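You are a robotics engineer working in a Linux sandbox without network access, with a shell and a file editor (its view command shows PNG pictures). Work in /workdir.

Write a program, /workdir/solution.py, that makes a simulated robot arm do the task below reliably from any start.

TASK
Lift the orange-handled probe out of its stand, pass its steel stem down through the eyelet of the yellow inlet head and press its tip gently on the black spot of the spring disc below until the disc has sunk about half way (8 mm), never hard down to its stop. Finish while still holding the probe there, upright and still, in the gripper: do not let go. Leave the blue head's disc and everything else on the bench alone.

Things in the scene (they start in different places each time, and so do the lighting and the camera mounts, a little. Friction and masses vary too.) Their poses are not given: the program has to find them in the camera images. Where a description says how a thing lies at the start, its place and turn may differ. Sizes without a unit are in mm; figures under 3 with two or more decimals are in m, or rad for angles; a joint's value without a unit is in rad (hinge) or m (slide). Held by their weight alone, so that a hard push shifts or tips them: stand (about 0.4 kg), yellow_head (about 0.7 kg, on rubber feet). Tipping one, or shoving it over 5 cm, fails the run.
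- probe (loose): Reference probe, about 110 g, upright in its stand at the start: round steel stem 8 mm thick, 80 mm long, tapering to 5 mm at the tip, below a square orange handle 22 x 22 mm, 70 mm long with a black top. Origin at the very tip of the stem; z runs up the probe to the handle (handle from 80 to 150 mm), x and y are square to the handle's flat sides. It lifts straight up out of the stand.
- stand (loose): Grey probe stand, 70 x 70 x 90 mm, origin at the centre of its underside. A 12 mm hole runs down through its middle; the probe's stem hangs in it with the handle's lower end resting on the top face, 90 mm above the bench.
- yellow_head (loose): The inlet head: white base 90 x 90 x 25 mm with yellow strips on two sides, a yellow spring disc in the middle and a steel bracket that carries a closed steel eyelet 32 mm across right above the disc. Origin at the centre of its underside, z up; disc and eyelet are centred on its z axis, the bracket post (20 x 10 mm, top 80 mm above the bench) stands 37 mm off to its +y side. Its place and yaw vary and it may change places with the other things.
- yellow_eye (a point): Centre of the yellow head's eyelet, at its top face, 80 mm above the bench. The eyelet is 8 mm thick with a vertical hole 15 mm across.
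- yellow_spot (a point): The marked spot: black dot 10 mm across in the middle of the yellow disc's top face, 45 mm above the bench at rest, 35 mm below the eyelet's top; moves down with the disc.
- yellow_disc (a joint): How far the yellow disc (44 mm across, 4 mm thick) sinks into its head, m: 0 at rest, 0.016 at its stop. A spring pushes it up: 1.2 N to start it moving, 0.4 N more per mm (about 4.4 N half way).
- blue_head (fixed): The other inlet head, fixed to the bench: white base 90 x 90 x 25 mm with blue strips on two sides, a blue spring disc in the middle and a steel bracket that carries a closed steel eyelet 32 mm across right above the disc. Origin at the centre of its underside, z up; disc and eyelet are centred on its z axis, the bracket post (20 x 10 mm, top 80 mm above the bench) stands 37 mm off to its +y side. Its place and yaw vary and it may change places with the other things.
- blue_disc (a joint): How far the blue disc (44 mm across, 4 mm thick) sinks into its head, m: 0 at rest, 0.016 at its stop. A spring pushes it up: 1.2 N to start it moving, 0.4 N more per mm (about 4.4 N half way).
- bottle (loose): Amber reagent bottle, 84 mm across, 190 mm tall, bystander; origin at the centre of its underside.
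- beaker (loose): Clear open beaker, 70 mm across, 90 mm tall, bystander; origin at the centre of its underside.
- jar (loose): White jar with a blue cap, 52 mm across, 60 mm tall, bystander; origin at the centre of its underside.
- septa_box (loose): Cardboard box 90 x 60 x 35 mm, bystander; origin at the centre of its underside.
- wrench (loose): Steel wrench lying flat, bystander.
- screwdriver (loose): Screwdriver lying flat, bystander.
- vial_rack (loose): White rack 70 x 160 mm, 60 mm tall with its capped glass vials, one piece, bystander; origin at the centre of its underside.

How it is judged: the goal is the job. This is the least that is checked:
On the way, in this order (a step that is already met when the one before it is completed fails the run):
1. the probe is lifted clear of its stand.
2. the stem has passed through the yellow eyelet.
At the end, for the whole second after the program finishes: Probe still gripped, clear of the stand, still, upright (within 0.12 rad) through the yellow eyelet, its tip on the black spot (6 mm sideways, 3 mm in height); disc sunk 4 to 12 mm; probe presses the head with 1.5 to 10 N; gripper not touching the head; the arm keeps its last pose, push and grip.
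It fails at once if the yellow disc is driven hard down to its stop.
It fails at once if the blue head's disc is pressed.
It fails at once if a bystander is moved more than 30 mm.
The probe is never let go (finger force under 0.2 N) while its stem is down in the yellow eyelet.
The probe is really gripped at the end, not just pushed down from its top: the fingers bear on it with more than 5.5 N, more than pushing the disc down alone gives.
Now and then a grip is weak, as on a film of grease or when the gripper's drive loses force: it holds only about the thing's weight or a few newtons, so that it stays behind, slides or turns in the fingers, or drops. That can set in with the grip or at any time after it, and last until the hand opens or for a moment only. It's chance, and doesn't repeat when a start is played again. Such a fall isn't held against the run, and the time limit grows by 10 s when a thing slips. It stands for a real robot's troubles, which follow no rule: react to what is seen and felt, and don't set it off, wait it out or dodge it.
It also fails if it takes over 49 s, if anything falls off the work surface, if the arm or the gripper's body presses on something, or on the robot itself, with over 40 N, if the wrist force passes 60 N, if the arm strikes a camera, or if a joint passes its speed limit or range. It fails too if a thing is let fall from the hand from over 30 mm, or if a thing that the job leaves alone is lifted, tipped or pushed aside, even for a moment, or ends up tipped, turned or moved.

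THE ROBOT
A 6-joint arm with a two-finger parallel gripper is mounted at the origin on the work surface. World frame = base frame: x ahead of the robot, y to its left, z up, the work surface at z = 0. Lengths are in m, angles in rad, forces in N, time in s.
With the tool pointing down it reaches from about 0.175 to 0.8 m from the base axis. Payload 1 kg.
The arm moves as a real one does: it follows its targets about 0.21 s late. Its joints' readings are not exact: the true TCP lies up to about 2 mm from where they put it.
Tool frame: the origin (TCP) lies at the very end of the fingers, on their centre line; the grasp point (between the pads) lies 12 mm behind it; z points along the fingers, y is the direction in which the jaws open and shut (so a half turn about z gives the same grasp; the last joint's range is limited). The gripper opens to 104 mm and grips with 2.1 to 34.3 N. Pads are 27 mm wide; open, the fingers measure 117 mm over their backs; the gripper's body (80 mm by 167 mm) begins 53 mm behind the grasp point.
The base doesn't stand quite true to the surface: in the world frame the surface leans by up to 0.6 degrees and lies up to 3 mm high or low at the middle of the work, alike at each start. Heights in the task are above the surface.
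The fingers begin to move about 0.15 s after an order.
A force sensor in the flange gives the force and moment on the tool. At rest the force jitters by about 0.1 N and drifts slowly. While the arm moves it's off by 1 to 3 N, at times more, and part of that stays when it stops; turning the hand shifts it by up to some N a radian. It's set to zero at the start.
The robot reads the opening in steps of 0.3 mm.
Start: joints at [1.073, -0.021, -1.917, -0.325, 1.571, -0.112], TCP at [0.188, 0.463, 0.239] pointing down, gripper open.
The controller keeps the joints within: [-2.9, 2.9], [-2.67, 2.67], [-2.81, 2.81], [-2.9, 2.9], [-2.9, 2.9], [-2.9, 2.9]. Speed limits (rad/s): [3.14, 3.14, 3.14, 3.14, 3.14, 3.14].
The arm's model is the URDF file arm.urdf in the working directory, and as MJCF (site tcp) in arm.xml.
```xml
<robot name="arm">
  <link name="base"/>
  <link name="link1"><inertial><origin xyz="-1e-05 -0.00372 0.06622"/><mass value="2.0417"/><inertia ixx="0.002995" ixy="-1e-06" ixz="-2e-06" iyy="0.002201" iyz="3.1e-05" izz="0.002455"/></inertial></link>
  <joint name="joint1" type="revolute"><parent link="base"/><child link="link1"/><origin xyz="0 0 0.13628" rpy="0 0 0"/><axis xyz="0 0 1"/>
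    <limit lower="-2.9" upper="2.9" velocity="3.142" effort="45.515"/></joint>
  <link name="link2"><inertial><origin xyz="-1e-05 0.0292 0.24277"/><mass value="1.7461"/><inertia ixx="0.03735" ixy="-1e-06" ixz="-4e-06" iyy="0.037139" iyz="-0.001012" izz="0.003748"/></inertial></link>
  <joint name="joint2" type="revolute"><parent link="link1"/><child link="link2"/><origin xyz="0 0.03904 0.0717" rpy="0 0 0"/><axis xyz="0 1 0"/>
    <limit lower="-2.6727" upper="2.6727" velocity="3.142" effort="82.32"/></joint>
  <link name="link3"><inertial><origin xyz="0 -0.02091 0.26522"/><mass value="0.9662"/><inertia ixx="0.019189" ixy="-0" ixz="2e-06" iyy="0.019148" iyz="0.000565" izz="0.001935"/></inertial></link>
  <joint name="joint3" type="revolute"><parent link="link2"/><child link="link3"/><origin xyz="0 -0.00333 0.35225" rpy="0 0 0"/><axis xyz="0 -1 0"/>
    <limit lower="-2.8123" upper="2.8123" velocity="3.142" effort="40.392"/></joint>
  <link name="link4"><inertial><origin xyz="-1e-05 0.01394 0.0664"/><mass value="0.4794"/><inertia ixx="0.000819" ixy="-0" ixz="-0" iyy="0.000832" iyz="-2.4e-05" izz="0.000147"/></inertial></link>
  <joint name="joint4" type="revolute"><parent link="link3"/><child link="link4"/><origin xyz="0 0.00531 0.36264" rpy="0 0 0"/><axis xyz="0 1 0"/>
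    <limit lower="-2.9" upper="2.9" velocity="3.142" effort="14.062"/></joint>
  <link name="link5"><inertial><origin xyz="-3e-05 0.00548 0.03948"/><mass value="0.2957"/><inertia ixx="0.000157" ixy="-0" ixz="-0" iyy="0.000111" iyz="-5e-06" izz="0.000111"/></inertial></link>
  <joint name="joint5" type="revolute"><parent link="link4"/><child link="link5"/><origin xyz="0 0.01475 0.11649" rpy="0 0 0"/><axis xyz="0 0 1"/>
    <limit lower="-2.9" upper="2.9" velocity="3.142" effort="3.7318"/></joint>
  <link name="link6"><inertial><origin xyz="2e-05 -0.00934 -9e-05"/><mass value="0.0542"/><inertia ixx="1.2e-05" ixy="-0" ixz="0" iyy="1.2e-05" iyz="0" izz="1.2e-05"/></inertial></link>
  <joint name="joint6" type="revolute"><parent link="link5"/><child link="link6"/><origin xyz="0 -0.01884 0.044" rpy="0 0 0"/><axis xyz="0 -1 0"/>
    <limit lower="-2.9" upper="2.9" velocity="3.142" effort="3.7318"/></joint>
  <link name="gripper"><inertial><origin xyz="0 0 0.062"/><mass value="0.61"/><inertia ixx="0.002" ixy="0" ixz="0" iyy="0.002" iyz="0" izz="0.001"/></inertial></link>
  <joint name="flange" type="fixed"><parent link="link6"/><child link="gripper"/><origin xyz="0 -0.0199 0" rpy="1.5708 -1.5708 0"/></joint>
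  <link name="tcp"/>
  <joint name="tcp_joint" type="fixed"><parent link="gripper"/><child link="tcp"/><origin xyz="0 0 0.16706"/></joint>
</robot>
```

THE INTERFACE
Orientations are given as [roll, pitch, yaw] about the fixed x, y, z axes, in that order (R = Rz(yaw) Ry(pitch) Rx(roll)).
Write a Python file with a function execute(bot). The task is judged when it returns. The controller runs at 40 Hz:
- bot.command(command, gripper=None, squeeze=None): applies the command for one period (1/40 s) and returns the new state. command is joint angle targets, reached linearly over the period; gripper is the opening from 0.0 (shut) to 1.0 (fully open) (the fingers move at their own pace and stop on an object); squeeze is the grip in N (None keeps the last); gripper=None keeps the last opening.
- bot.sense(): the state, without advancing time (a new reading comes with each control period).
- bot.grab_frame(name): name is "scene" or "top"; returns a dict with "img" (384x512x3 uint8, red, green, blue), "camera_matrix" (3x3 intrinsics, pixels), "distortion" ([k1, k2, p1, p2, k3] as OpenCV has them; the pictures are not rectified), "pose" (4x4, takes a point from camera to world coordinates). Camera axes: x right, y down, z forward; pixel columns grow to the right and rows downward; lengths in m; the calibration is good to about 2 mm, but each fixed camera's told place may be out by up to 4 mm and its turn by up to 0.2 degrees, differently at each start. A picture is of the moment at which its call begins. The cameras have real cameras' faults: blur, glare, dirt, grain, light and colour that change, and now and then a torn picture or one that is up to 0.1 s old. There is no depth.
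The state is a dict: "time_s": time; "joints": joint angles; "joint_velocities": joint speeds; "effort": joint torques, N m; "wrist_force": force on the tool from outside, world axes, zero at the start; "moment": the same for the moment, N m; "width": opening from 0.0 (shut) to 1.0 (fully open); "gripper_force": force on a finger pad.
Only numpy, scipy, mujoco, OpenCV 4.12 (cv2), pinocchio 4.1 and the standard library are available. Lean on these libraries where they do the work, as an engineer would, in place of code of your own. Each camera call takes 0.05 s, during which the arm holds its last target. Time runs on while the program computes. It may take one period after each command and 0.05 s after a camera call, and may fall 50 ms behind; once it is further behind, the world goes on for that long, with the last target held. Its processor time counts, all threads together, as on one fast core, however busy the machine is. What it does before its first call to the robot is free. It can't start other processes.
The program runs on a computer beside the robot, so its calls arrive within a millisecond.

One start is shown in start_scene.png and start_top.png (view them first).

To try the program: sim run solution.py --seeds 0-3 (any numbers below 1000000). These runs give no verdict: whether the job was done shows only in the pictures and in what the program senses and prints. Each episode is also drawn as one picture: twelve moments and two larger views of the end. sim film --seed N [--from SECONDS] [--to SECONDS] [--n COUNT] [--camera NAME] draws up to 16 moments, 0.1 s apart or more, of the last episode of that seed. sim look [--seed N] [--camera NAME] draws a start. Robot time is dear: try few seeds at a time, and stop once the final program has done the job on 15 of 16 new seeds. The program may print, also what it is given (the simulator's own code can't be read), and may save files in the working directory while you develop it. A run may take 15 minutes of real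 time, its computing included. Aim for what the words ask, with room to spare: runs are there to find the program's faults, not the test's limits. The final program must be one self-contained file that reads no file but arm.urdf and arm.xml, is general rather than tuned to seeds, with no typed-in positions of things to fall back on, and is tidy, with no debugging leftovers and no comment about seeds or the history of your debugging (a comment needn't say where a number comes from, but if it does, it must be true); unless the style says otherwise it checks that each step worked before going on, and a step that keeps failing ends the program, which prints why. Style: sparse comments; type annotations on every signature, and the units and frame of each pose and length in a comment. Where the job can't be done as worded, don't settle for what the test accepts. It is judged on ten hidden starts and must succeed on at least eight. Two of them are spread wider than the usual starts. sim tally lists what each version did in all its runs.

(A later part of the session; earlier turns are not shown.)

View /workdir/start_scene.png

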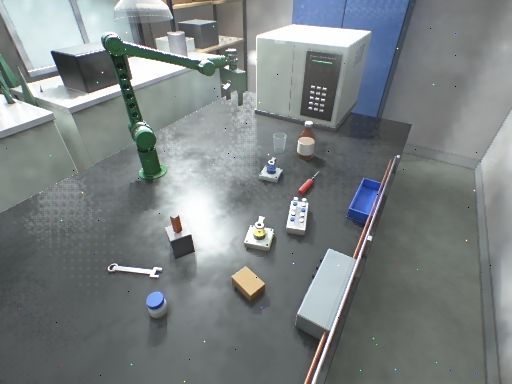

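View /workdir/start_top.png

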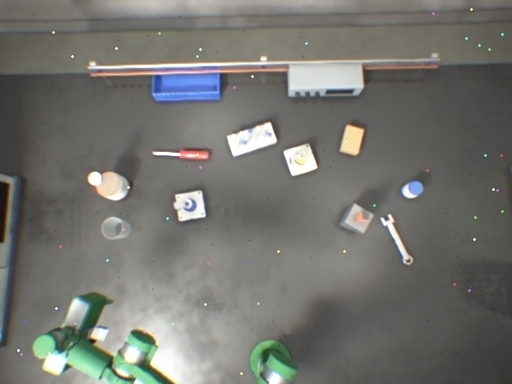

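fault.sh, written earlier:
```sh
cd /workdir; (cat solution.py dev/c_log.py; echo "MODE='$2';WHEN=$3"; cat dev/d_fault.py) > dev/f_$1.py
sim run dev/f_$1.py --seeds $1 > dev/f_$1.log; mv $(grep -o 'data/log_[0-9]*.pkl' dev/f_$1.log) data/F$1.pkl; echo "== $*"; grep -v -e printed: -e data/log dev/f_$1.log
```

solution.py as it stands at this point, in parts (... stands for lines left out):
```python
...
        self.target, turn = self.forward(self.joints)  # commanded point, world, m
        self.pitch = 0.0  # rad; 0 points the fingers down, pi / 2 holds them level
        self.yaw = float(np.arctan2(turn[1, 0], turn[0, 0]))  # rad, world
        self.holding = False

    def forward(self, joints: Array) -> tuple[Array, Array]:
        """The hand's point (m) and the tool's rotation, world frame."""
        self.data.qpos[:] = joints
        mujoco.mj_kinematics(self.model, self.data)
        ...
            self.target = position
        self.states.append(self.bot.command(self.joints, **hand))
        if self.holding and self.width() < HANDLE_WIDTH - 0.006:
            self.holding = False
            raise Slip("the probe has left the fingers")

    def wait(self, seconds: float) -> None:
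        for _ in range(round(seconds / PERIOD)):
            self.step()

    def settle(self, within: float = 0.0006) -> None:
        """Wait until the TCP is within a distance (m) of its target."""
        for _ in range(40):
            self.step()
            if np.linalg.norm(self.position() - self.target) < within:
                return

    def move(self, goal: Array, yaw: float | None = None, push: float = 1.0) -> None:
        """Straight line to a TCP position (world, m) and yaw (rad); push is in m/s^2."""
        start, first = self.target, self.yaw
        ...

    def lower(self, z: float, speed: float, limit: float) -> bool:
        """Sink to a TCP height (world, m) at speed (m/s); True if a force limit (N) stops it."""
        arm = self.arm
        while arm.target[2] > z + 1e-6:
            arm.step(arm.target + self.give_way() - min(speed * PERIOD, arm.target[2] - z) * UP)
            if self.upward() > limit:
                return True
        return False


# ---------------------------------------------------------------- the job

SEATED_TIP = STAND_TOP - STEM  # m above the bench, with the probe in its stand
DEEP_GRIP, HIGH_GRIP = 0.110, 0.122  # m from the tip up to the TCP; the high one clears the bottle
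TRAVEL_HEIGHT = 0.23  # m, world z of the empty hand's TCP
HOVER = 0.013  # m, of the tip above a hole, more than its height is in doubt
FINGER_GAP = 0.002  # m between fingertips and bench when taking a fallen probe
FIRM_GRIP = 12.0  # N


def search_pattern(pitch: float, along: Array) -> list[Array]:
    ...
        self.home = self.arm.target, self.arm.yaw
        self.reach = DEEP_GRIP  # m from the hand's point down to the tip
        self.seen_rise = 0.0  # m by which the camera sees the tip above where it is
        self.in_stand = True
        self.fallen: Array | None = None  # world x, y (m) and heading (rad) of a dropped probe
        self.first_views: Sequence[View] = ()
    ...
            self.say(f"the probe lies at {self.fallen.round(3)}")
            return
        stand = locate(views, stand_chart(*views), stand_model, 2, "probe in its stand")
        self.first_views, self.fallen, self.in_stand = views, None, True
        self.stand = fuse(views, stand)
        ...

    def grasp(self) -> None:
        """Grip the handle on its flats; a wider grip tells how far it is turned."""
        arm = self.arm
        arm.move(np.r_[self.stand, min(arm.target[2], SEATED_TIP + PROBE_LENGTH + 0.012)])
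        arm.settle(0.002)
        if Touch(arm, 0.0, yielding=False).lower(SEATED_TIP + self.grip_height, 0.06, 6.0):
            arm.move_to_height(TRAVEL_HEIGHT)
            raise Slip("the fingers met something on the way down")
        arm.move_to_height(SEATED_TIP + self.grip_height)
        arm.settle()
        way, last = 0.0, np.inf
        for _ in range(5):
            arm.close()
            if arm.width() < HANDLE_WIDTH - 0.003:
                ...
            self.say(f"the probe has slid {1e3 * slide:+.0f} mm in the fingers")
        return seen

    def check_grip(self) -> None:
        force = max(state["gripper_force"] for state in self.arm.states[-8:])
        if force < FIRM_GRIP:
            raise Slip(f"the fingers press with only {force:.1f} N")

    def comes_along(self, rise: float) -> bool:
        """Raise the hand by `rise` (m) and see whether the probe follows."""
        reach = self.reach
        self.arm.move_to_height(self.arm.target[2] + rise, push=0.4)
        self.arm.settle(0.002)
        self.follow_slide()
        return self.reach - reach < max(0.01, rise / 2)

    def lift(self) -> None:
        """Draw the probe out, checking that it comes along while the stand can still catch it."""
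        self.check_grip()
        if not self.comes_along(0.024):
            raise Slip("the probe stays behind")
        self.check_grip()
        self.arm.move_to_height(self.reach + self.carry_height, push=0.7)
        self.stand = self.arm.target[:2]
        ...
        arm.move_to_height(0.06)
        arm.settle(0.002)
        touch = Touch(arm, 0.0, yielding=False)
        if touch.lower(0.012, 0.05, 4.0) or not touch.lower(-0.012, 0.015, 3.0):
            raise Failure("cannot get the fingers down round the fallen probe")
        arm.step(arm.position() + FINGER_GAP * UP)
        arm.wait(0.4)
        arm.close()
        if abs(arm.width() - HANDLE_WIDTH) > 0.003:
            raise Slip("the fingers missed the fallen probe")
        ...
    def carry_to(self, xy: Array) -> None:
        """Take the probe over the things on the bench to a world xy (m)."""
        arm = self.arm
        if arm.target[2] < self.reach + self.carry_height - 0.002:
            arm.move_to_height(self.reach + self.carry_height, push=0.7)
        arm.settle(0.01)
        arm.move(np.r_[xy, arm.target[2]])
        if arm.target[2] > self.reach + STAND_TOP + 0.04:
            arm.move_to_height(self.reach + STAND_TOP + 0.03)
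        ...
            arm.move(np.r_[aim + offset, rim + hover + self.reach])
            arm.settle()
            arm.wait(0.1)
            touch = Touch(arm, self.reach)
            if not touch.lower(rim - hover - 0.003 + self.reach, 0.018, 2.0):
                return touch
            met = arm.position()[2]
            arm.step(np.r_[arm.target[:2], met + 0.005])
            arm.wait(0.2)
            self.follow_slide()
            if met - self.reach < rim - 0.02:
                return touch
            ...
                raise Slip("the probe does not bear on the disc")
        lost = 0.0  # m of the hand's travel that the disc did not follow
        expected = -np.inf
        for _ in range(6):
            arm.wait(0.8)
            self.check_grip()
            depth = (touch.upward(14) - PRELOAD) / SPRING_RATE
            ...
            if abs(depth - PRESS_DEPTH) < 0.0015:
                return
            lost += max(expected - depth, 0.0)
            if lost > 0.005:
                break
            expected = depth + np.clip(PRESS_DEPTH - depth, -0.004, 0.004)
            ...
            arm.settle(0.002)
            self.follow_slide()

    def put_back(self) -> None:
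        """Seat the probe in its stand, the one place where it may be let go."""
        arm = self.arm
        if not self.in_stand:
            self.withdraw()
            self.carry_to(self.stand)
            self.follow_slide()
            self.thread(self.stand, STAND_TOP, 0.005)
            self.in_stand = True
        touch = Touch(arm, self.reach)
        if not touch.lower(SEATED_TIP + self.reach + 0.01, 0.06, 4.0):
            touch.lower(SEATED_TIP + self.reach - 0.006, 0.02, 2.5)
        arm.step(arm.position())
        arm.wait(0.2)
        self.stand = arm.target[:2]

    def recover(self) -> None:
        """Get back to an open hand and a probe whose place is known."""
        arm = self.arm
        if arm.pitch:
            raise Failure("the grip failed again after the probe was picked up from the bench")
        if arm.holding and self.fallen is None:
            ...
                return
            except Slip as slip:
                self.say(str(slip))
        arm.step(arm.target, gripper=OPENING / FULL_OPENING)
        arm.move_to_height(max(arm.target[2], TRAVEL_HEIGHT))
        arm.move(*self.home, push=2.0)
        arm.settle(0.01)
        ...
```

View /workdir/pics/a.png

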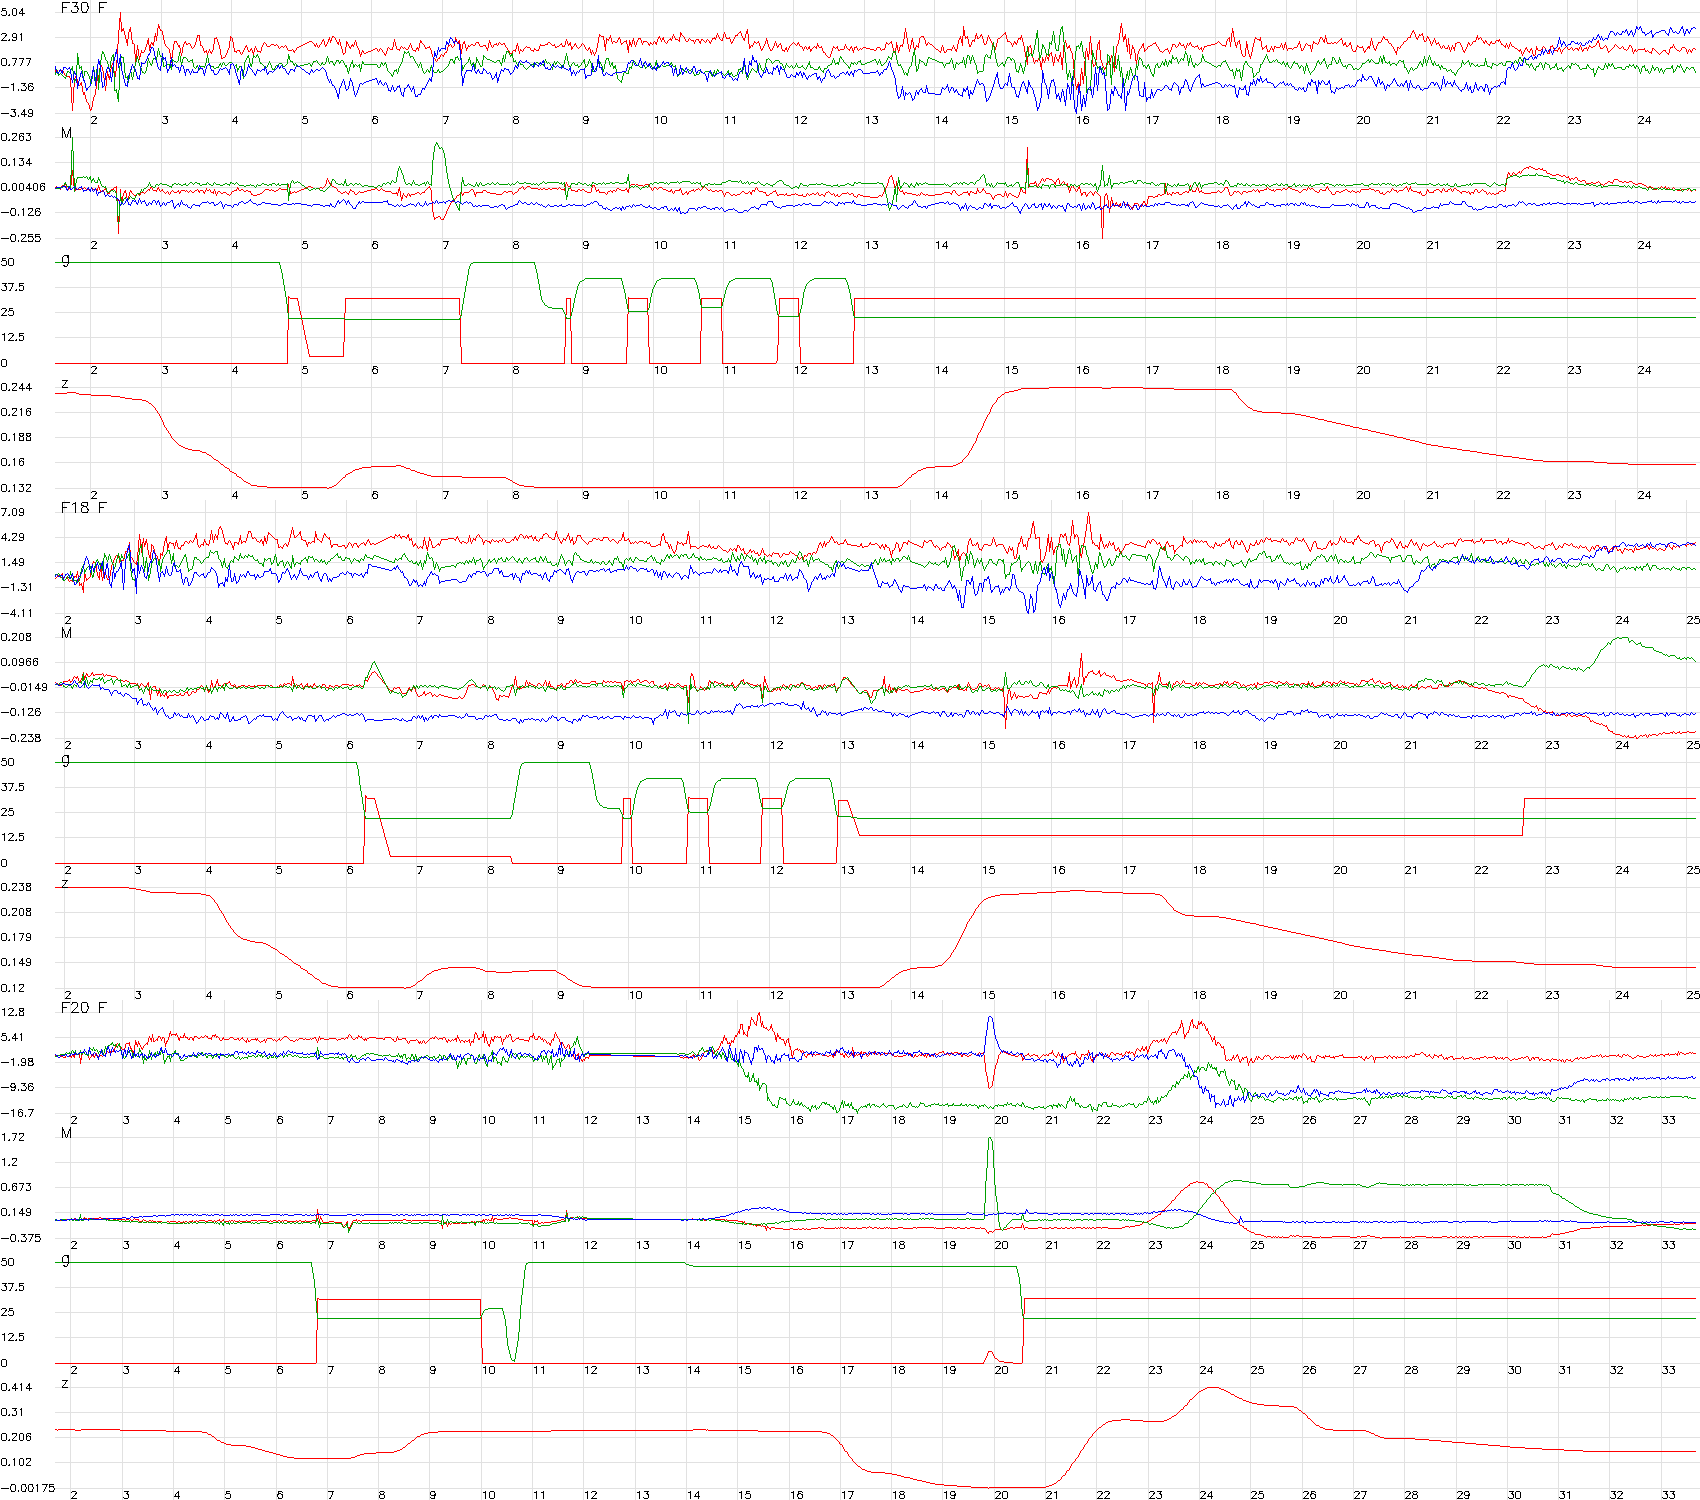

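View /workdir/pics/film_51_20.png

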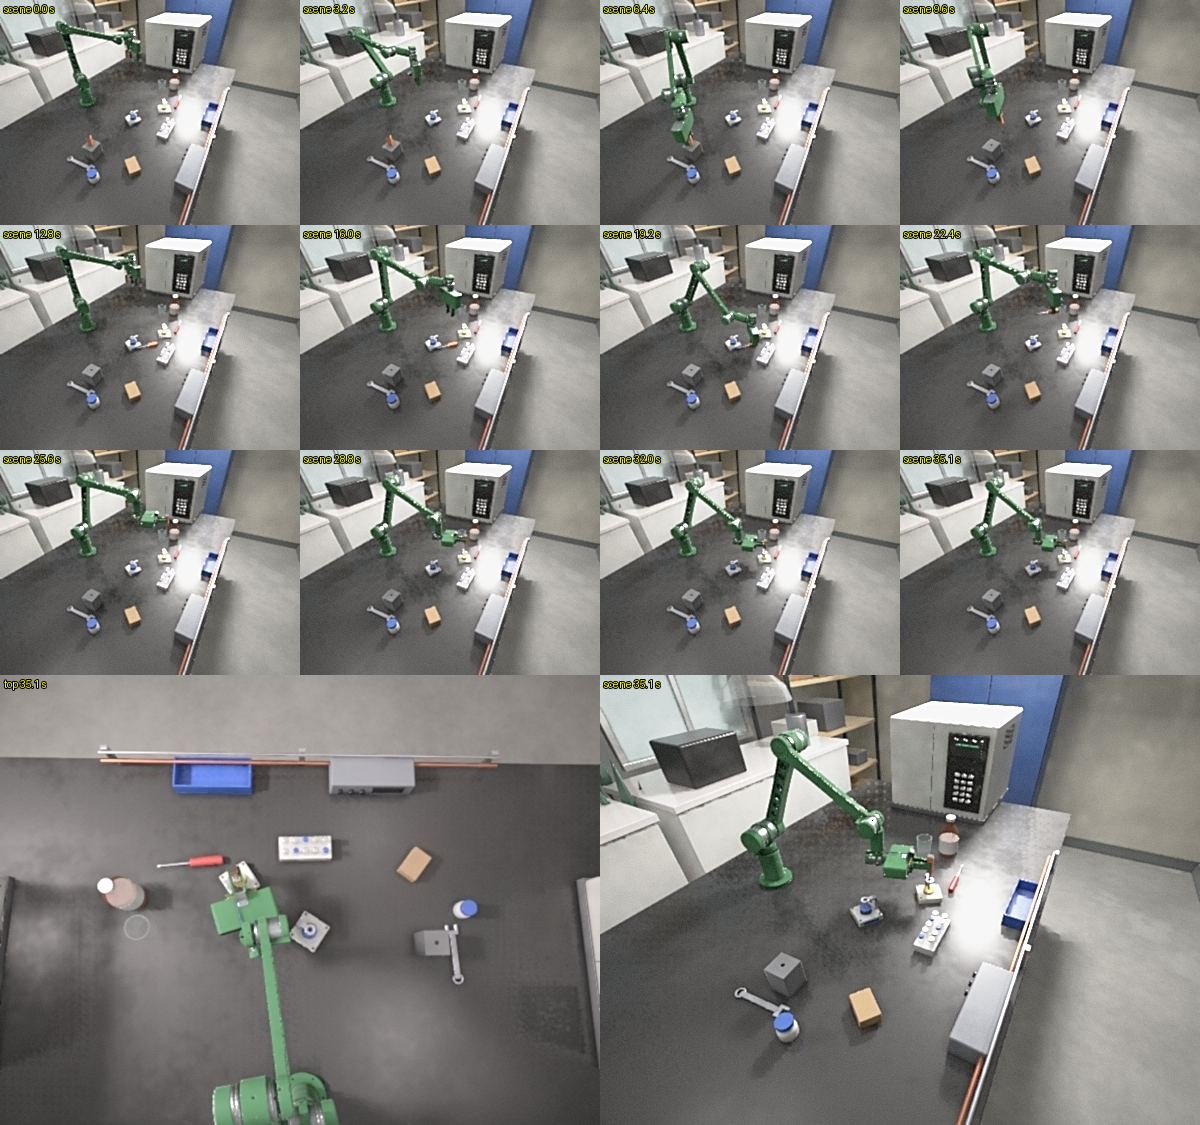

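```bash
cd /workdir; python3 - <<'E'
def rep(a,b):
    global s
    assert s.count(a)==1,(s.count(a),a)
    s=s.replace(a,b)
s=open('dev/b_control.py').read()
rep("FIRM_GRIP = 12.0  # N\n","FIRM_GRIP = 0.75 * SQUEEZE  # N, needed to set out\nLEAST_GRIP = 8.0  # N, needed to finish\n")
rep("        self.holding = False\n\n    def forward","        self.holding = False\n        self.alarm = 0.0  # N of finger force below which a move is broken off\n\n    def forward")
rep('''            raise Slip("the probe has left the fingers")
''','''            raise Slip("the probe has left the fingers")
        if self.alarm:
            self.check_grip(self.alarm, periods=2)

    def check_grip(self, least: float, periods: int = 8) -> None:
        force = max(state["gripper_force"] for state in self.states[-periods:])
        if force < least:
            raise Slip(f"the fingers press with only {force:.1f} N")

    def back_off(self, rise: float) -> None:
        """Stop pressing: aim `rise` (m) above where the hand really is."""
        self.step(np.r_[self.target[:2], self.position()[2] + rise])
        self.wait(0.25)
''')
a=s.index("    def check_grip(self) -> None");b=s.index("    def comes_along")
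s=s[:a]+s[b:]
rep('''        self.check_grip()
        if not self.comes_along(0.024):
            raise Slip("the probe stays behind")
        self.check_grip()
        self.arm.move_to_height(self.reach + self.carry_height, push=0.7)
        self.stand = self.arm.target[:2]
''','''        arm = self.arm
        arm.alarm = FIRM_GRIP
        try:
            if not self.comes_along(0.024):
                raise Slip("the probe stays behind")
            arm.move_to_height(self.reach + self.carry_height, push=0.7)
            arm.settle(0.01)
        finally:
            arm.alarm = 0.0
        self.stand = arm.target[:2]
''')
rep('''        if arm.target[2] < self.reach + self.carry_height - 0.002:
            arm.move_to_height(self.reach + self.carry_height, push=0.7)
        arm.settle(0.01)
''','''        if arm.target[2] < self.reach + self.carry_height - 0.002:
            arm.move_to_height(self.reach + self.carry_height, push=0.7)
            arm.settle(0.01)
''')
rep('''        self.check_grip()
        aim''','''        self.arm.check_grip(FIRM_GRIP)
        aim''')
rep("            self.check_grip()\n            depth","            depth")
rep('''< 0.0015:
                return
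''','''< 0.0015:
                arm.check_grip(LEAST_GRIP, periods=1)
                return
''')
rep("if lost > 0.005","if lost > 0.009")
rep("for _ in range(6):\n            arm.wait(0.8)","for _ in range(7):\n            arm.wait(0.8)")
rep('''0.06, 6.0):
            arm.move_to_height(TRAVEL_HEIGHT)
''','''0.05, 5.0):
            arm.back_off(0.01)
''')
rep('''        if touch.lower(0.012, 0.05, 4.0) or not touch.lower(-0.012, 0.015, 3.0):
            raise Failure("cannot get the fingers down round the fallen probe")
        arm.step(arm.position() + FINGER_GAP * UP)
        arm.wait(0.4)
''','''        if touch.lower(0.008, 0.035, 4.0) or not touch.lower(-0.012, 0.009, 2.5):
            arm.back_off(0.01)
            raise Failure("cannot get the fingers down round the fallen probe")
        arm.back_off(FINGER_GAP)
''')
rep('''            arm.step(np.r_[arm.target[:2], met + 0.005])
            arm.wait(0.2)
''','''            arm.back_off(0.005)
''')
rep('''        arm.step(arm.position())
        arm.wait(0.2)
        self.stand''','''        arm.back_off(0.0)
        self.stand''')
rep("        arm.step(arm.target, gripper=OPENING / FULL_OPENING)\n","        arm.holding = False\n        arm.step(gripper=OPENING / FULL_OPENING)\n")
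rep('''        touch = Touch(arm, self.reach)
        if not touch.lower(SEATED_TIP + self.reach + 0.01, 0.06, 4.0):
            touch.lower(SEATED_TIP + self.reach - 0.006, 0.02, 2.5)
''','''        else:
            arm.settle(0.002)
            self.follow_slide()
        touch = Touch(arm, self.reach)
        if not touch.lower(SEATED_TIP + self.reach + 0.008, 0.045, 3.0):
            touch.lower(SEATED_TIP + self.reach - 0.006, 0.02, 2.0)
        seated = self.tip_height() < STAND_TOP - 0.03
''')
rep('''        arm.back_off(0.0)
        self.stand''','''        arm.back_off(0.0)
        if not seated:
            arm.move_to_height(self.reach + STAND_TOP + HOVER)
            if not self.in_stand:
                raise Failure("cannot seat the probe in its stand")
        self.stand''') if False else None
open('dev/b_control.py','w').write(s)
E
python3 - <<'E'
s=open('/workdir/dev/b_control.py').read()
a=s.index("    def put_back");b=s.index("    def recover")
s=s[:a]+'''    def put_back(self) -> None:
        """Seat the probe in its stand, the one place where it may be let go."""
        arm = self.arm
        if not self.at_stand:
            self.withdraw()
            self.carry_to(self.stand)
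        arm.settle(0.002)
        self.follow_slide()
        if self.tip_height() > STAND_TOP - 0.005:
            touch = self.thread(self.stand, STAND_TOP, 0.005)
        else:
            touch = Touch(arm, self.reach)
        if not touch.lower(SEATED_TIP + self.reach + 0.008, 0.045, 3.0):
            touch.lower(SEATED_TIP + self.reach - 0.006, 0.02, 2.0)
        arm.back_off(0.0)
        if self.tip_height() > SEATED_TIP + 0.025:
            raise Failure("the probe does not go back into its stand")
        self.stand, self.at_stand = arm.target[:2], True

'''+s[b:]
s=s.replace('self.in_stand','self.at_stand')
open('/workdir/dev/b_control.py','w').write(s)
E
cat > dev/d_fault.py <<'E'

_Rec=Rec
if MODE=='aim':
    _th=Job.thread
    def th(s,aim,rim,pitch):
        side=s.scene.sideways(aim)[:2]
        return _th(s,aim+WHEN*np.array([-side[1],side[0]])+.003*side,rim,pitch)
    Job.thread=th
class Rec(_Rec):
    t0=None;done=MODE=='aim';g=None
    def command(s,q,**k):
        st=s.b.sense();t=st['time_s']
        if s.t0 is None and st['gripper_force']>25 and st['width']<.222:s.t0=t
        on=s.t0 is not None and not s.done and t>s.t0+WHEN
        if on and k.get('gripper',0)>0:s.done=True;on=False;k['squeeze']=32
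        if on:
            if MODE=='drop':
                if t<s.t0+WHEN+.45:k['gripper']=.26
                else:k['gripper']=0.;s.done=True
            else:k['squeeze']=2.1
        return super().command(q,**k)
E
cat dev/a_vision.py dev/b_control.py > solution.py; bash dev/fault.sh 34 aim 0.009; bash dev/fault.sh 35 weak 8; bash dev/fault.sh 36 weak 1.9;  bash dev/fault.sh 37 drop 3.2
```

```text
== 34 aim 0.009
seed 34: ran (22.77 s, 0.89 s of it while the program computed)
  peaks (forces smoothed over 0.04 s; joint_speed as a share of its limit): {'wrist_N': 3.58, 'joint_speed': 0.58}
      1.4 s  probe at [ 0.546 -0.26 ], eyelet at [0.46  0.274]
      6.4 s  the fingers press with only 4.4 N
     10.6 s  lifted
     12.8 s  over the eyelet, +4.3 mm to its side
     15.3 s  the tip met the rim 80 mm up
     16.6 s  through the eyelet
     19.7 s  disc sunk 3.8 mm, tip 39.1 mm up
     20.8 s  disc sunk 8.0 mm, tip 35.0 mm up
     20.8 s  done
seed 34 drawn, picture: /workdir/pics/film_52_34.png
1 run
== 35 weak 8
seed 35: ran (39.91 s, 1.08 s of it while the program computed)
  peaks (forces smoothed over 0.04 s; joint_speed as a share of its limit): {'wrist_N': 4.31, 'joint_speed': 0.49}
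      1.4 s  probe at [0.458 0.264], eyelet at [ 0.491 -0.355]
      7.1 s  lifted
     10.0 s  over the eyelet, -0.2 mm to its side
     12.6 s  through the eyelet
     14.9 s  disc sunk 4.9 mm, tip 43.7 mm up
     16.0 s  disc sunk 8.6 mm, tip 40.3 mm up
     16.0 s  the fingers press with only 2.1 N
     28.8 s  lifted
     31.7 s  over the eyelet, +0.4 mm to its side
     34.3 s  through the eyelet
     36.9 s  disc sunk 5.6 mm, tip 39.8 mm up
     38.0 s  disc sunk 7.9 mm, tip 37.2 mm up
     38.0 s  done
seed 35 drawn, picture: /workdir/pics/film_53_35.png
1 run
== 36 weak 1.9
seed 36: ran (29.57 s, 1.84 s of it while the program computed)
  peaks (forces smoothed over 0.04 s; joint_speed as a share of its limit): {'wrist_N': 3.91, 'joint_speed': 0.54}
      2.2 s  probe at [0.551 0.012], eyelet at [ 0.558 -0.319]
      6.3 s  the handle is 0.25 rad askew
      9.2 s  the fingers press with only 2.1 N
     17.8 s  lifted
     20.2 s  over the eyelet, +0.5 mm to its side
     22.9 s  through the eyelet
     25.4 s  disc sunk 4.2 mm, tip 40.4 mm up
     26.6 s  disc sunk 9.6 mm, tip 36.6 mm up
     27.6 s  disc sunk 9.2 mm, tip 37.1 mm up
     27.6 s  done
seed 36 drawn, picture: /workdir/pics/film_54_36.png
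1 run
== 37 drop 3.2
seed 37: ran (19.57 s, 3.04 s of it while the program computed)
  peaks (forces smoothed over 0.04 s; joint_speed as a share of its limit): {'wrist_N': 1.78, 'joint_speed': 0.59}
      2.3 s  probe at [ 0.593 -0.193], eyelet at [ 0.444 -0.097]
      6.6 s  the handle is 0.29 rad askew
     10.2 s  lifted
     11.5 s  the probe has left the fingers
     15.0 s  the probe lies at [ 1.940e-01 -1.000e-03  4.256e+00]
    stopped: cannot reach [ 0.194 -0.001  0.117]
seed 37 drawn, picture: /workdir/pics/film_55_37.png
1 run
```

View /workdir/pics/film_55_37.png

```bash
cd /workdir; cat dev/b_control.py
```

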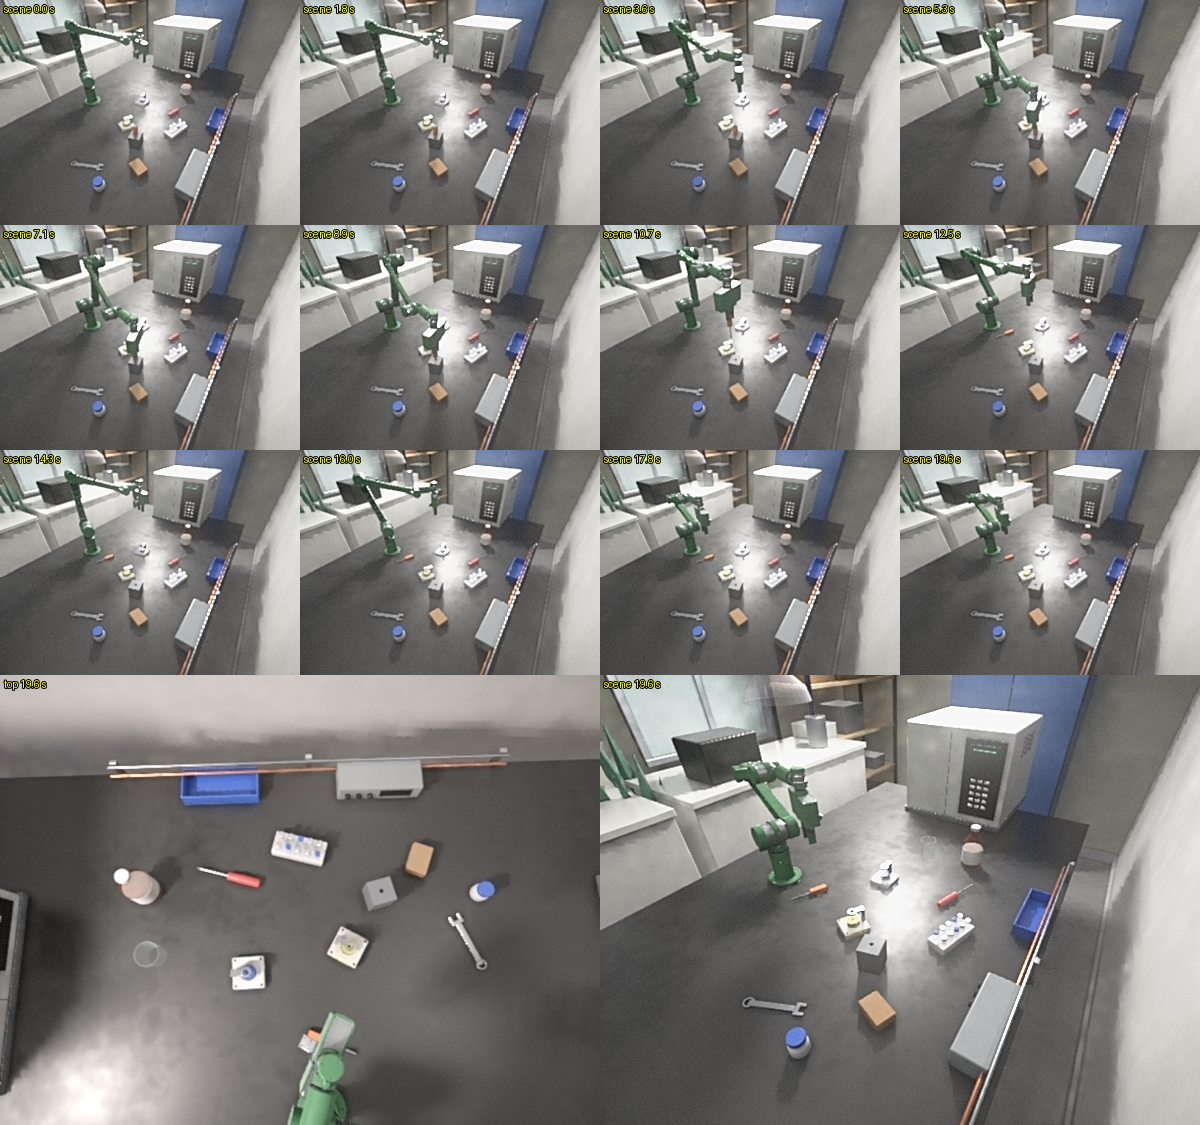

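```text


# ---------------------------------------------------------------- the arm

PERIOD = 0.025  # s
FULL_OPENING = 0.104  # m
OPENING = 0.052  # m, clears the handle at any yaw and stays within the stand's outline
SQUEEZE = 32.0  # N
FLANGE_TO_TCP = 0.167  # m
JOINT_SPEED = 2.0  # rad/s


class Slip(Exception):
    """The grip on the probe is not what it should be."""


def ease(seconds: float) -> Array:
    """Share of a move done after each period. It peaks at 1.875 times its mean speed."""
    u = np.linspace(0, 1, int(seconds / PERIOD) + 2)[1:]
    return u ** 3 * (10 - 15 * u + 6 * u * u)


def wrap(angle: float, period: float) -> float:
    return (angle + period / 2) % period - period / 2


class Arm:
    """Cartesian control of the hand's point, which is the TCP unless `inset` moves it back."""

    def __init__(self, bot: Any) -> None:
        self.model = mujoco.MjModel.from_xml_path("arm.xml")
        self.data = mujoco.MjData(self.model)
        self.bot = bot
        self.states = [bot.sense()]
        self.joints = np.array(self.states[0]["joints"])
        self.inset = 0.0  # m back along the fingers
        self.target, turn = self.forward(self.joints)  # commanded point, world, m
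        self.pitch = 0.0  # rad; 0 points the fingers down, pi / 2 holds them level
        self.yaw = float(np.arctan2(turn[1, 0], turn[0, 0]))  # rad, world
        self.holding = False
        self.alarm = 0.0  # N of finger force below which a move is broken off

    def forward(self, joints: Array) -> tuple[Array, Array]:
        """The hand's point (m) and the tool's rotation, world frame."""
        self.data.qpos[:] = joints
        mujoco.mj_kinematics(self.model, self.data)
        mujoco.mj_comPos(self.model, self.data)
        turn = self.data.site_xmat[0].reshape(3, 3).copy()
        return self.data.site_xpos[0] - self.inset * turn[:, 2], turn

    def inverse(self, position: Array, yaw: float, joints: Array) -> Array:
        """Joints near the given ones for a TCP position (world, m) and yaw (rad)."""
        goal = Rotation.from_euler("xyz", [np.pi, self.pitch, yaw]).as_matrix()
        jacobian = np.zeros((6, 6))
        for _ in range(40):
            here, turn = self.forward(joints)
            error = np.r_[position - here, Rotation.from_matrix(goal @ turn.T).as_rotvec()]
            if np.abs(error).max() < 1e-5:
                break
            mujoco.mj_jacSite(self.model, self.data, jacobian[:3], jacobian[3:], 0)
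            change = jacobian.T @ np.linalg.solve(jacobian @ jacobian.T + 1e-5 * np.eye(6), error)
            joints = joints + change / max(1, np.abs(change).max() / 0.3)
        if np.abs(error).max() > 1e-3 or np.any(np.abs(joints) > self.model.jnt_range[:, 1] - 0.03):
            raise Failure(f"cannot reach {position.round(3)}")
        return joints

    def nearest_yaw(self, position: Array, yaw: float) -> float:
        """The yaw (rad) closest to a wanted one that the last joint allows at a world point (m)."""
        swing = np.arctan2(position[1], position[0]) - np.arctan2(self.target[1], self.target[0])
        neutral = self.yaw + swing + self.joints[5]
        return float(neutral + np.clip(wrap(yaw - neutral, 2 * np.pi), -2.78, 2.78))

    def mean(self, key: str, count: int = 8) -> Array:
        return np.mean([state[key] for state in self.states[-count:]], axis=0)

    def position(self) -> Array:
        """Measured TCP position, world, m."""
        return self.forward(self.states[-1]["joints"])[0]

    def width(self) -> float:
        """Measured opening, m."""
        return self.states[-1]["width"] * FULL_OPENING

    def step(self, position: Array | None = None, **hand: float) -> None:
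        """One control period towards a TCP position (world, m)."""
        if position is not None:
            self.joints = self.inverse(position, self.yaw, self.joints)
            self.target = position
        self.states.append(self.bot.command(self.joints, **hand))
        if self.holding and self.width() < HANDLE_WIDTH - 0.006:
            self.holding = False
            raise Slip("the probe has left the fingers")
        if self.alarm:
            self.check_grip(self.alarm, periods=2)

    def check_grip(self, least: float, periods: int = 8) -> None:
        force = max(state["gripper_force"] for state in self.states[-periods:])
        if force < least:
            raise Slip(f"the fingers press with only {force:.1f} N")

    def back_off(self, rise: float) -> None:
        """Stop pressing: aim `rise` (m) above where the hand really is."""
        self.step(np.r_[self.target[:2], self.position()[2] + rise])
        self.wait(0.25)

    def wait(self, seconds: float) -> None:
        for _ in range(round(seconds / PERIOD)):
            self.step()

    def settle(self, within: float = 0.0006) -> None:
        """Wait until the TCP is within a distance (m) of its target."""
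        for _ in range(40):
            self.step()
            if np.linalg.norm(self.position() - self.target) < within:
                return

    def move(self, goal: Array, yaw: float | None = None, push: float = 1.0) -> None:
        """Straight line to a TCP position (world, m) and yaw (rad); push is in m/s^2."""
        start, first = self.target, self.yaw
        turn = 0.0 if yaw is None else yaw - first
        path = [self.joints]
        for share in np.arange(1, 7) / 6:
            path.append(self.inverse(start + share * (goal - start), first + share * turn, path[-1]))
        seconds = max(0.2, np.sqrt(5.8 * np.linalg.norm(goal - start) / push),
                      1.875 * 6 * np.abs(np.diff(path, axis=0)).max() / JOINT_SPEED)
        for share in ease(seconds):
            self.yaw = first + share * turn
            self.step(start + share * (goal - start))

    def move_to_height(self, z: float, push: float = 1.0) -> None:
        """Straight up or down to a TCP height (world, m); push is in m/s^2."""
        self.move(np.r_[self.target[:2], z], push=push)

    def level_hand(self, goal: Array, inset: float) -> None:
        """Flip the wrist so that the fingers point away from the base and the tool's x axis down.

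        The hand's new point, inset (m) behind the TCP, ends at goal (world, m).
        """
        start, bearing = self.joints, np.arctan2(goal[1], goal[0])
        self.inset, self.pitch, self.yaw, self.target = inset, np.pi / 2, bearing + np.pi, goal
        guess = np.array([bearing, 0.0, -1.9, np.pi - 1.9, -np.pi / 2, 0.0])
        end = self.inverse(goal, self.yaw, guess)
        for share in ease(1.875 * np.abs(end - start).max() / JOINT_SPEED):
            self.joints = start + share * (end - start)
            self.step()

    def open(self, opening: float = OPENING) -> None:
        """Open the fingers to a width (m)."""
        self.holding = False
        self.step(gripper=opening / FULL_OPENING)
        for _ in range(40):
            self.step()
            if abs(self.width() - opening) < 0.002:
                return
        raise Failure("the gripper does not open")

    def close(self) -> None:
        self.step(gripper=0.0, squeeze=SQUEEZE)
        self.wait(0.3)
        for _ in range(40):
            self.step()
            if np.ptp([state["width"] for state in self.states[-6:]]) * FULL_OPENING < 0.0004:
                return


class Touch:
    """Contact at the probe's tip, against the wrist readings at the time of making."""

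    def __init__(self, arm: Arm, reach: float, yielding: bool = True) -> None:
        """reach: from the hand's point down to the tip, m."""
        self.arm, self.yielding = arm, yielding
        self.lever = FLANGE_TO_TCP * np.cos(arm.pitch) + reach  # m, flange above tip
        self.force, self.moment = arm.mean("wrist_force")[2], arm.mean("moment")

    def upward(self, count: int = 3) -> float:
        return float(self.arm.mean("wrist_force", count)[2] - self.force)

    def give_way(self) -> Array:
        """A level step (world, m) that eases any sideways push; the moment shows it best."""
        if not self.yielding:
            return np.zeros(3)
        moment = self.arm.mean("moment", 2) - self.moment
        push = np.array([-moment[1], moment[0], 0.0]) / self.lever
        size = np.linalg.norm(push)
        return push / (size + 1e-9) * np.clip(size - 0.2, 0, 3) * 0.003 * PERIOD

    def lower(self, z: float, speed: float, limit: float) -> bool:
        """Sink to a TCP height (world, m) at speed (m/s); True if a force limit (N) stops it."""
        arm = self.arm
        while arm.target[2] > z + 1e-6:
            arm.step(arm.target + self.give_way() - min(speed * PERIOD, arm.target[2] - z) * UP)
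            if self.upward() > limit:
                return True
        return False


# ---------------------------------------------------------------- the job

SEATED_TIP = STAND_TOP - STEM  # m above the bench, with the probe in its stand
DEEP_GRIP, HIGH_GRIP = 0.110, 0.122  # m from the tip up to the TCP; the high one clears the bottle
TRAVEL_HEIGHT = 0.23  # m, world z of the empty hand's TCP
HOVER = 0.013  # m, of the tip above a hole, more than its height is in doubt
FINGER_GAP = 0.002  # m between fingertips and bench when taking a fallen probe
FIRM_GRIP = 0.75 * SQUEEZE  # N, needed to set out
LEAST_GRIP = 8.0  # N, needed to finish


def search_pattern(pitch: float, along: Array) -> list[Array]:
    """Hexagonal world xy offsets (m), nearest first, favouring the direction `along`."""
    axes = np.array([along, [-along[1], along[0]]])
    cells = [pitch * np.array([i + j / 2, j * np.sqrt(3) / 2])
             for i in range(-2, 3) for j in range(-2, 3) if abs(i + j) <= 2]
    return [cell @ axes for cell in sorted(cells, key=lambda c: np.hypot(c[0], 1.4 * c[1]))]


class Job:
    def __init__(self, bot: Any) -> None:
        self.bot = bot
        self.arm = Arm(bot)
        self.home = self.arm.target, self.arm.yaw
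        self.reach = DEEP_GRIP  # m from the hand's point down to the tip
        self.seen_rise = 0.0  # m by which the camera sees the tip above where it is
        self.at_stand = True
        self.fallen: Array | None = None  # world x, y (m) and heading (rad) of a dropped probe
        self.first_views: Sequence[View] = ()

    def say(self, text: str) -> None:
        print(f"{self.bot.sense()['time_s']:5.1f} s  {text}")

    def survey(self) -> None:
        """Find things on the bench; the places kept are world xy, m."""
        views = self.scene, top = look(self.bot, "scene", 5), look(self.bot, "top", 5)
        head = locate(views, head_chart(*views), head_model, 1, "yellow head")
        self.eye, self.eye_in_scene = fuse(views, head), head[0, :2]
        if self.first_views and (chart := fallen_chart(self.first_views, views)).max() > 0.025:
            self.fallen = locate_fallen(views, chart)
            self.say(f"the probe lies at {self.fallen.round(3)}")
            return
        stand = locate(views, stand_chart(*views), stand_model, 2, "probe in its stand")
        self.first_views, self.fallen, self.at_stand = views, None, True
        self.stand = fuse(views, stand)
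        self.yaw_costs = handle_yaw_costs(views, stand)
        bottle = bottle_places(self.scene, top)
        bottle = bottle[np.linalg.norm(bottle - self.stand, axis=1) > 0.06]
        route = np.linspace(self.stand, self.eye, 30)
        gaps = np.linalg.norm(bottle[:, None] - route, axis=2) if len(bottle) else np.zeros((1, 1))
        self.grip_height = HIGH_GRIP if gaps[:, 0].min() < 0.13 else DEEP_GRIP
        self.carry_height = (BOTTLE_TOP if gaps.min() < 0.055 else STAND_TOP) + 0.03  # of the tip
        self.say(f"probe at {self.stand.round(3)}, eyelet at {self.eye.round(3)}")

    def get_ready(self) -> None:
        """Survey the bench, a second time if need be, and go to the probe if it is in its stand."""
        try:
            self.survey()
        except Failure:
            self.survey()
        if self.fallen is None:
            self.approach()

    def tip_height(self) -> float:
        """Of the held probe above the bench, m."""
        return float(self.arm.position()[2] - self.reach)

    def yaw_cost(self, yaw: float) -> float:
        return float(np.interp(yaw, HANDLE_YAWS, self.yaw_costs, period=np.pi / 2))

    def approach(self) -> None:
        """Bring the open hand over the probe, its jaws as near along the camera's view as fits."""
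        side = self.scene.sideways((self.stand + self.eye) / 2)
        wanted = np.arctan2(side[1], side[0])
        yaw = wanted + wrap(HANDLE_YAWS[self.yaw_costs.argmin()] - wanted, np.pi / 2)
        self.arm.step(gripper=OPENING / FULL_OPENING)
        self.arm.move(np.r_[self.stand, TRAVEL_HEIGHT],
                      self.arm.yaw + wrap(yaw - self.arm.yaw, np.pi), push=2.0)

    def grasp(self) -> None:
        """Grip the handle on its flats; a wider grip tells how far it is turned."""
        arm = self.arm
        arm.move(np.r_[self.stand, min(arm.target[2], SEATED_TIP + PROBE_LENGTH + 0.012)])
        arm.settle(0.002)
        if Touch(arm, 0.0, yielding=False).lower(SEATED_TIP + self.grip_height, 0.05, 5.0):
            arm.back_off(0.01)
            raise Slip("the fingers met something on the way down")
        arm.move_to_height(SEATED_TIP + self.grip_height)
        arm.settle()
        way, last = 0.0, np.inf
        for _ in range(5):
            arm.close()
            if arm.width() < HANDLE_WIDTH - 0.003:
                raise Slip("the fingers closed on nothing")
            if arm.width() < HANDLE_WIDTH + 0.001:
                break
            askew = np.arcsin(min(arm.width() / HANDLE_WIDTH / np.sqrt(2), 1)) - np.pi / 4
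            self.say(f"the handle is {askew:.2f} rad askew")
            if not way:
                way = np.sign(self.yaw_cost(arm.yaw - askew) - self.yaw_cost(arm.yaw + askew)) or 1
            elif askew > last:
                way = -way
            last = askew
            arm.open(0.042)
            arm.move(arm.target, arm.yaw + way * min(askew, 0.6))
            arm.wait(0.15)
        else:
            raise Failure("cannot get the jaws square on the handle")
        arm.holding = True
        self.reach = arm.position()[2] - SEATED_TIP
        seen = self.look_at_tip()
        self.seen_rise = 0.0 if seen is None else float(np.clip(seen[2], -0.008, 0.008))

    def look_at_tip(self) -> Array | None:
        """From where the tip should be to where the scene camera sees it, world, m."""
        arm = self.arm
        view = look(self.bot, "scene", 3)
        point, turn = arm.forward(arm.states[-1]["joints"])
        hand = upright(point + arm.inset * turn[:, 2], 0)
        hand[:3, :3] = turn * [1, -1, -1]
        return see_held_probe(view, hand, upright(point - self.reach * UP, arm.yaw))

    def follow_slide(self) -> Array | None:
        """Look at the tip, and correct the reach if the probe has slid in the fingers."""
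        seen = self.look_at_tip()
        if seen is not None and abs(slide := seen[2] - self.seen_rise) > 0.006:
            self.reach -= slide
            self.say(f"the probe has slid {1e3 * slide:+.0f} mm in the fingers")
        return seen

    def comes_along(self, rise: float) -> bool:
        """Raise the hand by `rise` (m) and see whether the probe follows."""
        reach = self.reach
        self.arm.move_to_height(self.arm.target[2] + rise, push=0.4)
        self.arm.settle(0.002)
        self.follow_slide()
        return self.reach - reach < max(0.01, rise / 2)

    def lift(self) -> None:
        """Draw the probe out, checking that it comes along while the stand can still catch it."""
        arm = self.arm
        arm.alarm = FIRM_GRIP
        try:
            if not self.comes_along(0.024):
                raise Slip("the probe stays behind")
            arm.move_to_height(self.reach + self.carry_height, push=0.7)
            arm.settle(0.01)
        finally:
            arm.alarm = 0.0
        self.stand = arm.target[:2]
        self.at_stand = False
        self.say("lifted")

    def pick_up_fallen(self) -> None:
        """Take the lying handle from above, then level the hand so that the probe hangs upright."""
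        arm = self.arm
        x, y, heading = self.fallen
        arm.step(gripper=0.048 / FULL_OPENING)
        over = np.array([x, y, TRAVEL_HEIGHT])
        arm.move(over, arm.nearest_yaw(over, heading), push=2.0)
        arm.move_to_height(0.06)
        arm.settle(0.002)
        touch = Touch(arm, 0.0, yielding=False)
        if touch.lower(0.008, 0.035, 4.0) or not touch.lower(-0.012, 0.009, 2.5):
            arm.back_off(0.01)
            raise Failure("cannot get the fingers down round the fallen probe")
        arm.back_off(FINGER_GAP)
        arm.close()
        if abs(arm.width() - HANDLE_WIDTH) > 0.003:
            raise Slip("the fingers missed the fallen probe")
        arm.holding = True
        arm.move_to_height(0.28, push=0.7)
        self.reach = (STEM + PROBE_LENGTH) / 2
        arm.level_hand(np.r_[self.eye, self.reach + BOTTLE_TOP + 0.03],
                       HANDLE_WIDTH / 2 - FINGER_GAP)
        self.say("picked the probe up again")

    def carry_to(self, xy: Array) -> None:
        """Take the probe over the things on the bench to a world xy (m)."""
        arm = self.arm
        if arm.target[2] < self.reach + self.carry_height - 0.002:
            arm.move_to_height(self.reach + self.carry_height, push=0.7)
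            arm.settle(0.01)
        arm.move(np.r_[xy, arm.target[2]])
        if arm.target[2] > self.reach + STAND_TOP + 0.04:
            arm.move_to_height(self.reach + STAND_TOP + 0.03)
        arm.settle(0.001)

    def thread(self, aim: Array, rim: float, pitch: float) -> Touch:
        """Put the tip into a hole near aim (world xy, m) whose rim is at a height (m).

        Where the tip lands on the rim it hops on by pitch (m).
        """
        arm = self.arm
        side = self.scene.sideways(aim)
        hover = HOVER
        for offset in search_pattern(pitch, np.array([-side[1], side[0]])):
            arm.move(np.r_[aim + offset, rim + hover + self.reach])
            arm.settle()
            arm.wait(0.1)
            touch = Touch(arm, self.reach)
            if not touch.lower(rim - hover - 0.003 + self.reach, 0.018, 2.0):
                return touch
            met = arm.position()[2]
            arm.back_off(0.005)
            self.follow_slide()
            if met - self.reach < rim - 0.02:
                return touch
            rim, hover = met - self.reach + 0.001, 0.005
            self.say(f"the tip met the rim {1e3 * rim:.0f} mm up")
        raise Failure("cannot find the hole")

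    def insert(self) -> Touch:
        self.carry_to(self.eye)
        seen = self.follow_slide()
        self.arm.check_grip(FIRM_GRIP)
        aim = self.eye
        if seen is not None:
            side = self.scene.sideways(self.eye)[:2]
            miss = (self.eye_in_scene - self.arm.position()[:2] - seen[:2]) @ side
            aim = aim + 0.8 * np.clip(miss, -0.012, 0.012) * side
            self.say(f"over the eyelet, {1e3 * miss:+.1f} mm to its side")
        touch = self.thread(aim, EYE_TOP, 0.007)
        self.eye = self.arm.target[:2]
        self.say("through the eyelet")
        return touch

    def press(self, touch: Touch) -> None:
        """Sink the disc, reading its depth from the spring's force."""
        arm = self.arm
        met = touch.lower(DISC_TOP + HOVER + self.reach, 0.022, 2.0)
        touch.yielding = False
        if not met:
            touch.force = float(np.median([s["wrist_force"][2] for s in arm.states[-40:]]))
            if not touch.lower(DISC_TOP - HOVER - 0.003 + self.reach, 0.012, 2.0):
                raise Slip("the probe does not bear on the disc")
        lost = 0.0  # m of the hand's travel that the disc did not follow
        expected = -np.inf
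        for _ in range(7):
            arm.wait(0.8)
            depth = (touch.upward(14) - PRELOAD) / SPRING_RATE
            self.say(f"disc sunk {1e3 * depth:.1f} mm, tip {1e3 * self.tip_height():.1f} mm up")
            if abs(depth - PRESS_DEPTH) < 0.0015:
                arm.check_grip(LEAST_GRIP, periods=1)
                return
            lost += max(expected - depth, 0.0)
            if lost > 0.009:
                break
            expected = depth + np.clip(PRESS_DEPTH - depth, -0.004, 0.004)
            arm.move_to_height(arm.target[2] - (expected - depth), push=0.2)
        raise Slip("the probe gives way in the fingers")

    def withdraw(self) -> None:
        """Draw the stem up out of the eyelet, where it must not be let go."""
        arm = self.arm
        if self.tip_height() < EYE_TOP:
            low = arm.target[2]
            if not self.comes_along(0.024):
                arm.move_to_height(low + 0.008, push=0.2)
                raise Failure("the grip is too weak to press the disc or to lift the probe out")
            arm.move_to_height(self.reach + STAND_TOP + 0.03, push=0.3)
            arm.settle(0.002)
            self.follow_slide()

    def put_back(self) -> None:
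        """Seat the probe in its stand, the one place where it may be let go."""
        arm = self.arm
        if not self.at_stand:
            self.withdraw()
            self.carry_to(self.stand)
        arm.settle(0.002)
        self.follow_slide()
        if self.tip_height() > STAND_TOP - 0.005:
            touch = self.thread(self.stand, STAND_TOP, 0.005)
        else:
            touch = Touch(arm, self.reach)
        if not touch.lower(SEATED_TIP + self.reach + 0.008, 0.045, 3.0):
            touch.lower(SEATED_TIP + self.reach - 0.006, 0.02, 2.0)
        arm.back_off(0.0)
        if self.tip_height() > SEATED_TIP + 0.025:
            raise Failure("the probe does not go back into its stand")
        self.stand, self.at_stand = arm.target[:2], True

    def recover(self) -> None:
        """Get back to an open hand and a probe whose place is known."""
        arm = self.arm
        if arm.pitch:
            raise Failure("the grip failed again after the probe was picked up from the bench")
        if arm.holding and self.fallen is None:
            try:
                self.put_back()
                arm.open()
                return
            except Slip as slip:
                self.say(str(slip))
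        arm.holding = False
        arm.step(gripper=OPENING / FULL_OPENING)
        arm.move_to_height(max(arm.target[2], TRAVEL_HEIGHT))
        arm.move(*self.home, push=2.0)
        arm.settle(0.01)
        self.get_ready()

    def run(self) -> None:
        self.get_ready()
        for tries_left in (3, 2, 1, 0):
            try:
                if self.fallen is None:
                    self.grasp()
                    self.lift()
                else:
                    self.pick_up_fallen()
                self.press(self.insert())
                self.say("done")
                return
            except Slip as slip:
                self.say(str(slip))
                if tries_left:
                    self.recover()
        raise Failure("the grip keeps failing")


def execute(bot: Any) -> None:
    cv2.setNumThreads(1)
    try:
        Job(bot).run()
    except Failure as failure:
        print(f"stopped: {failure}")
```

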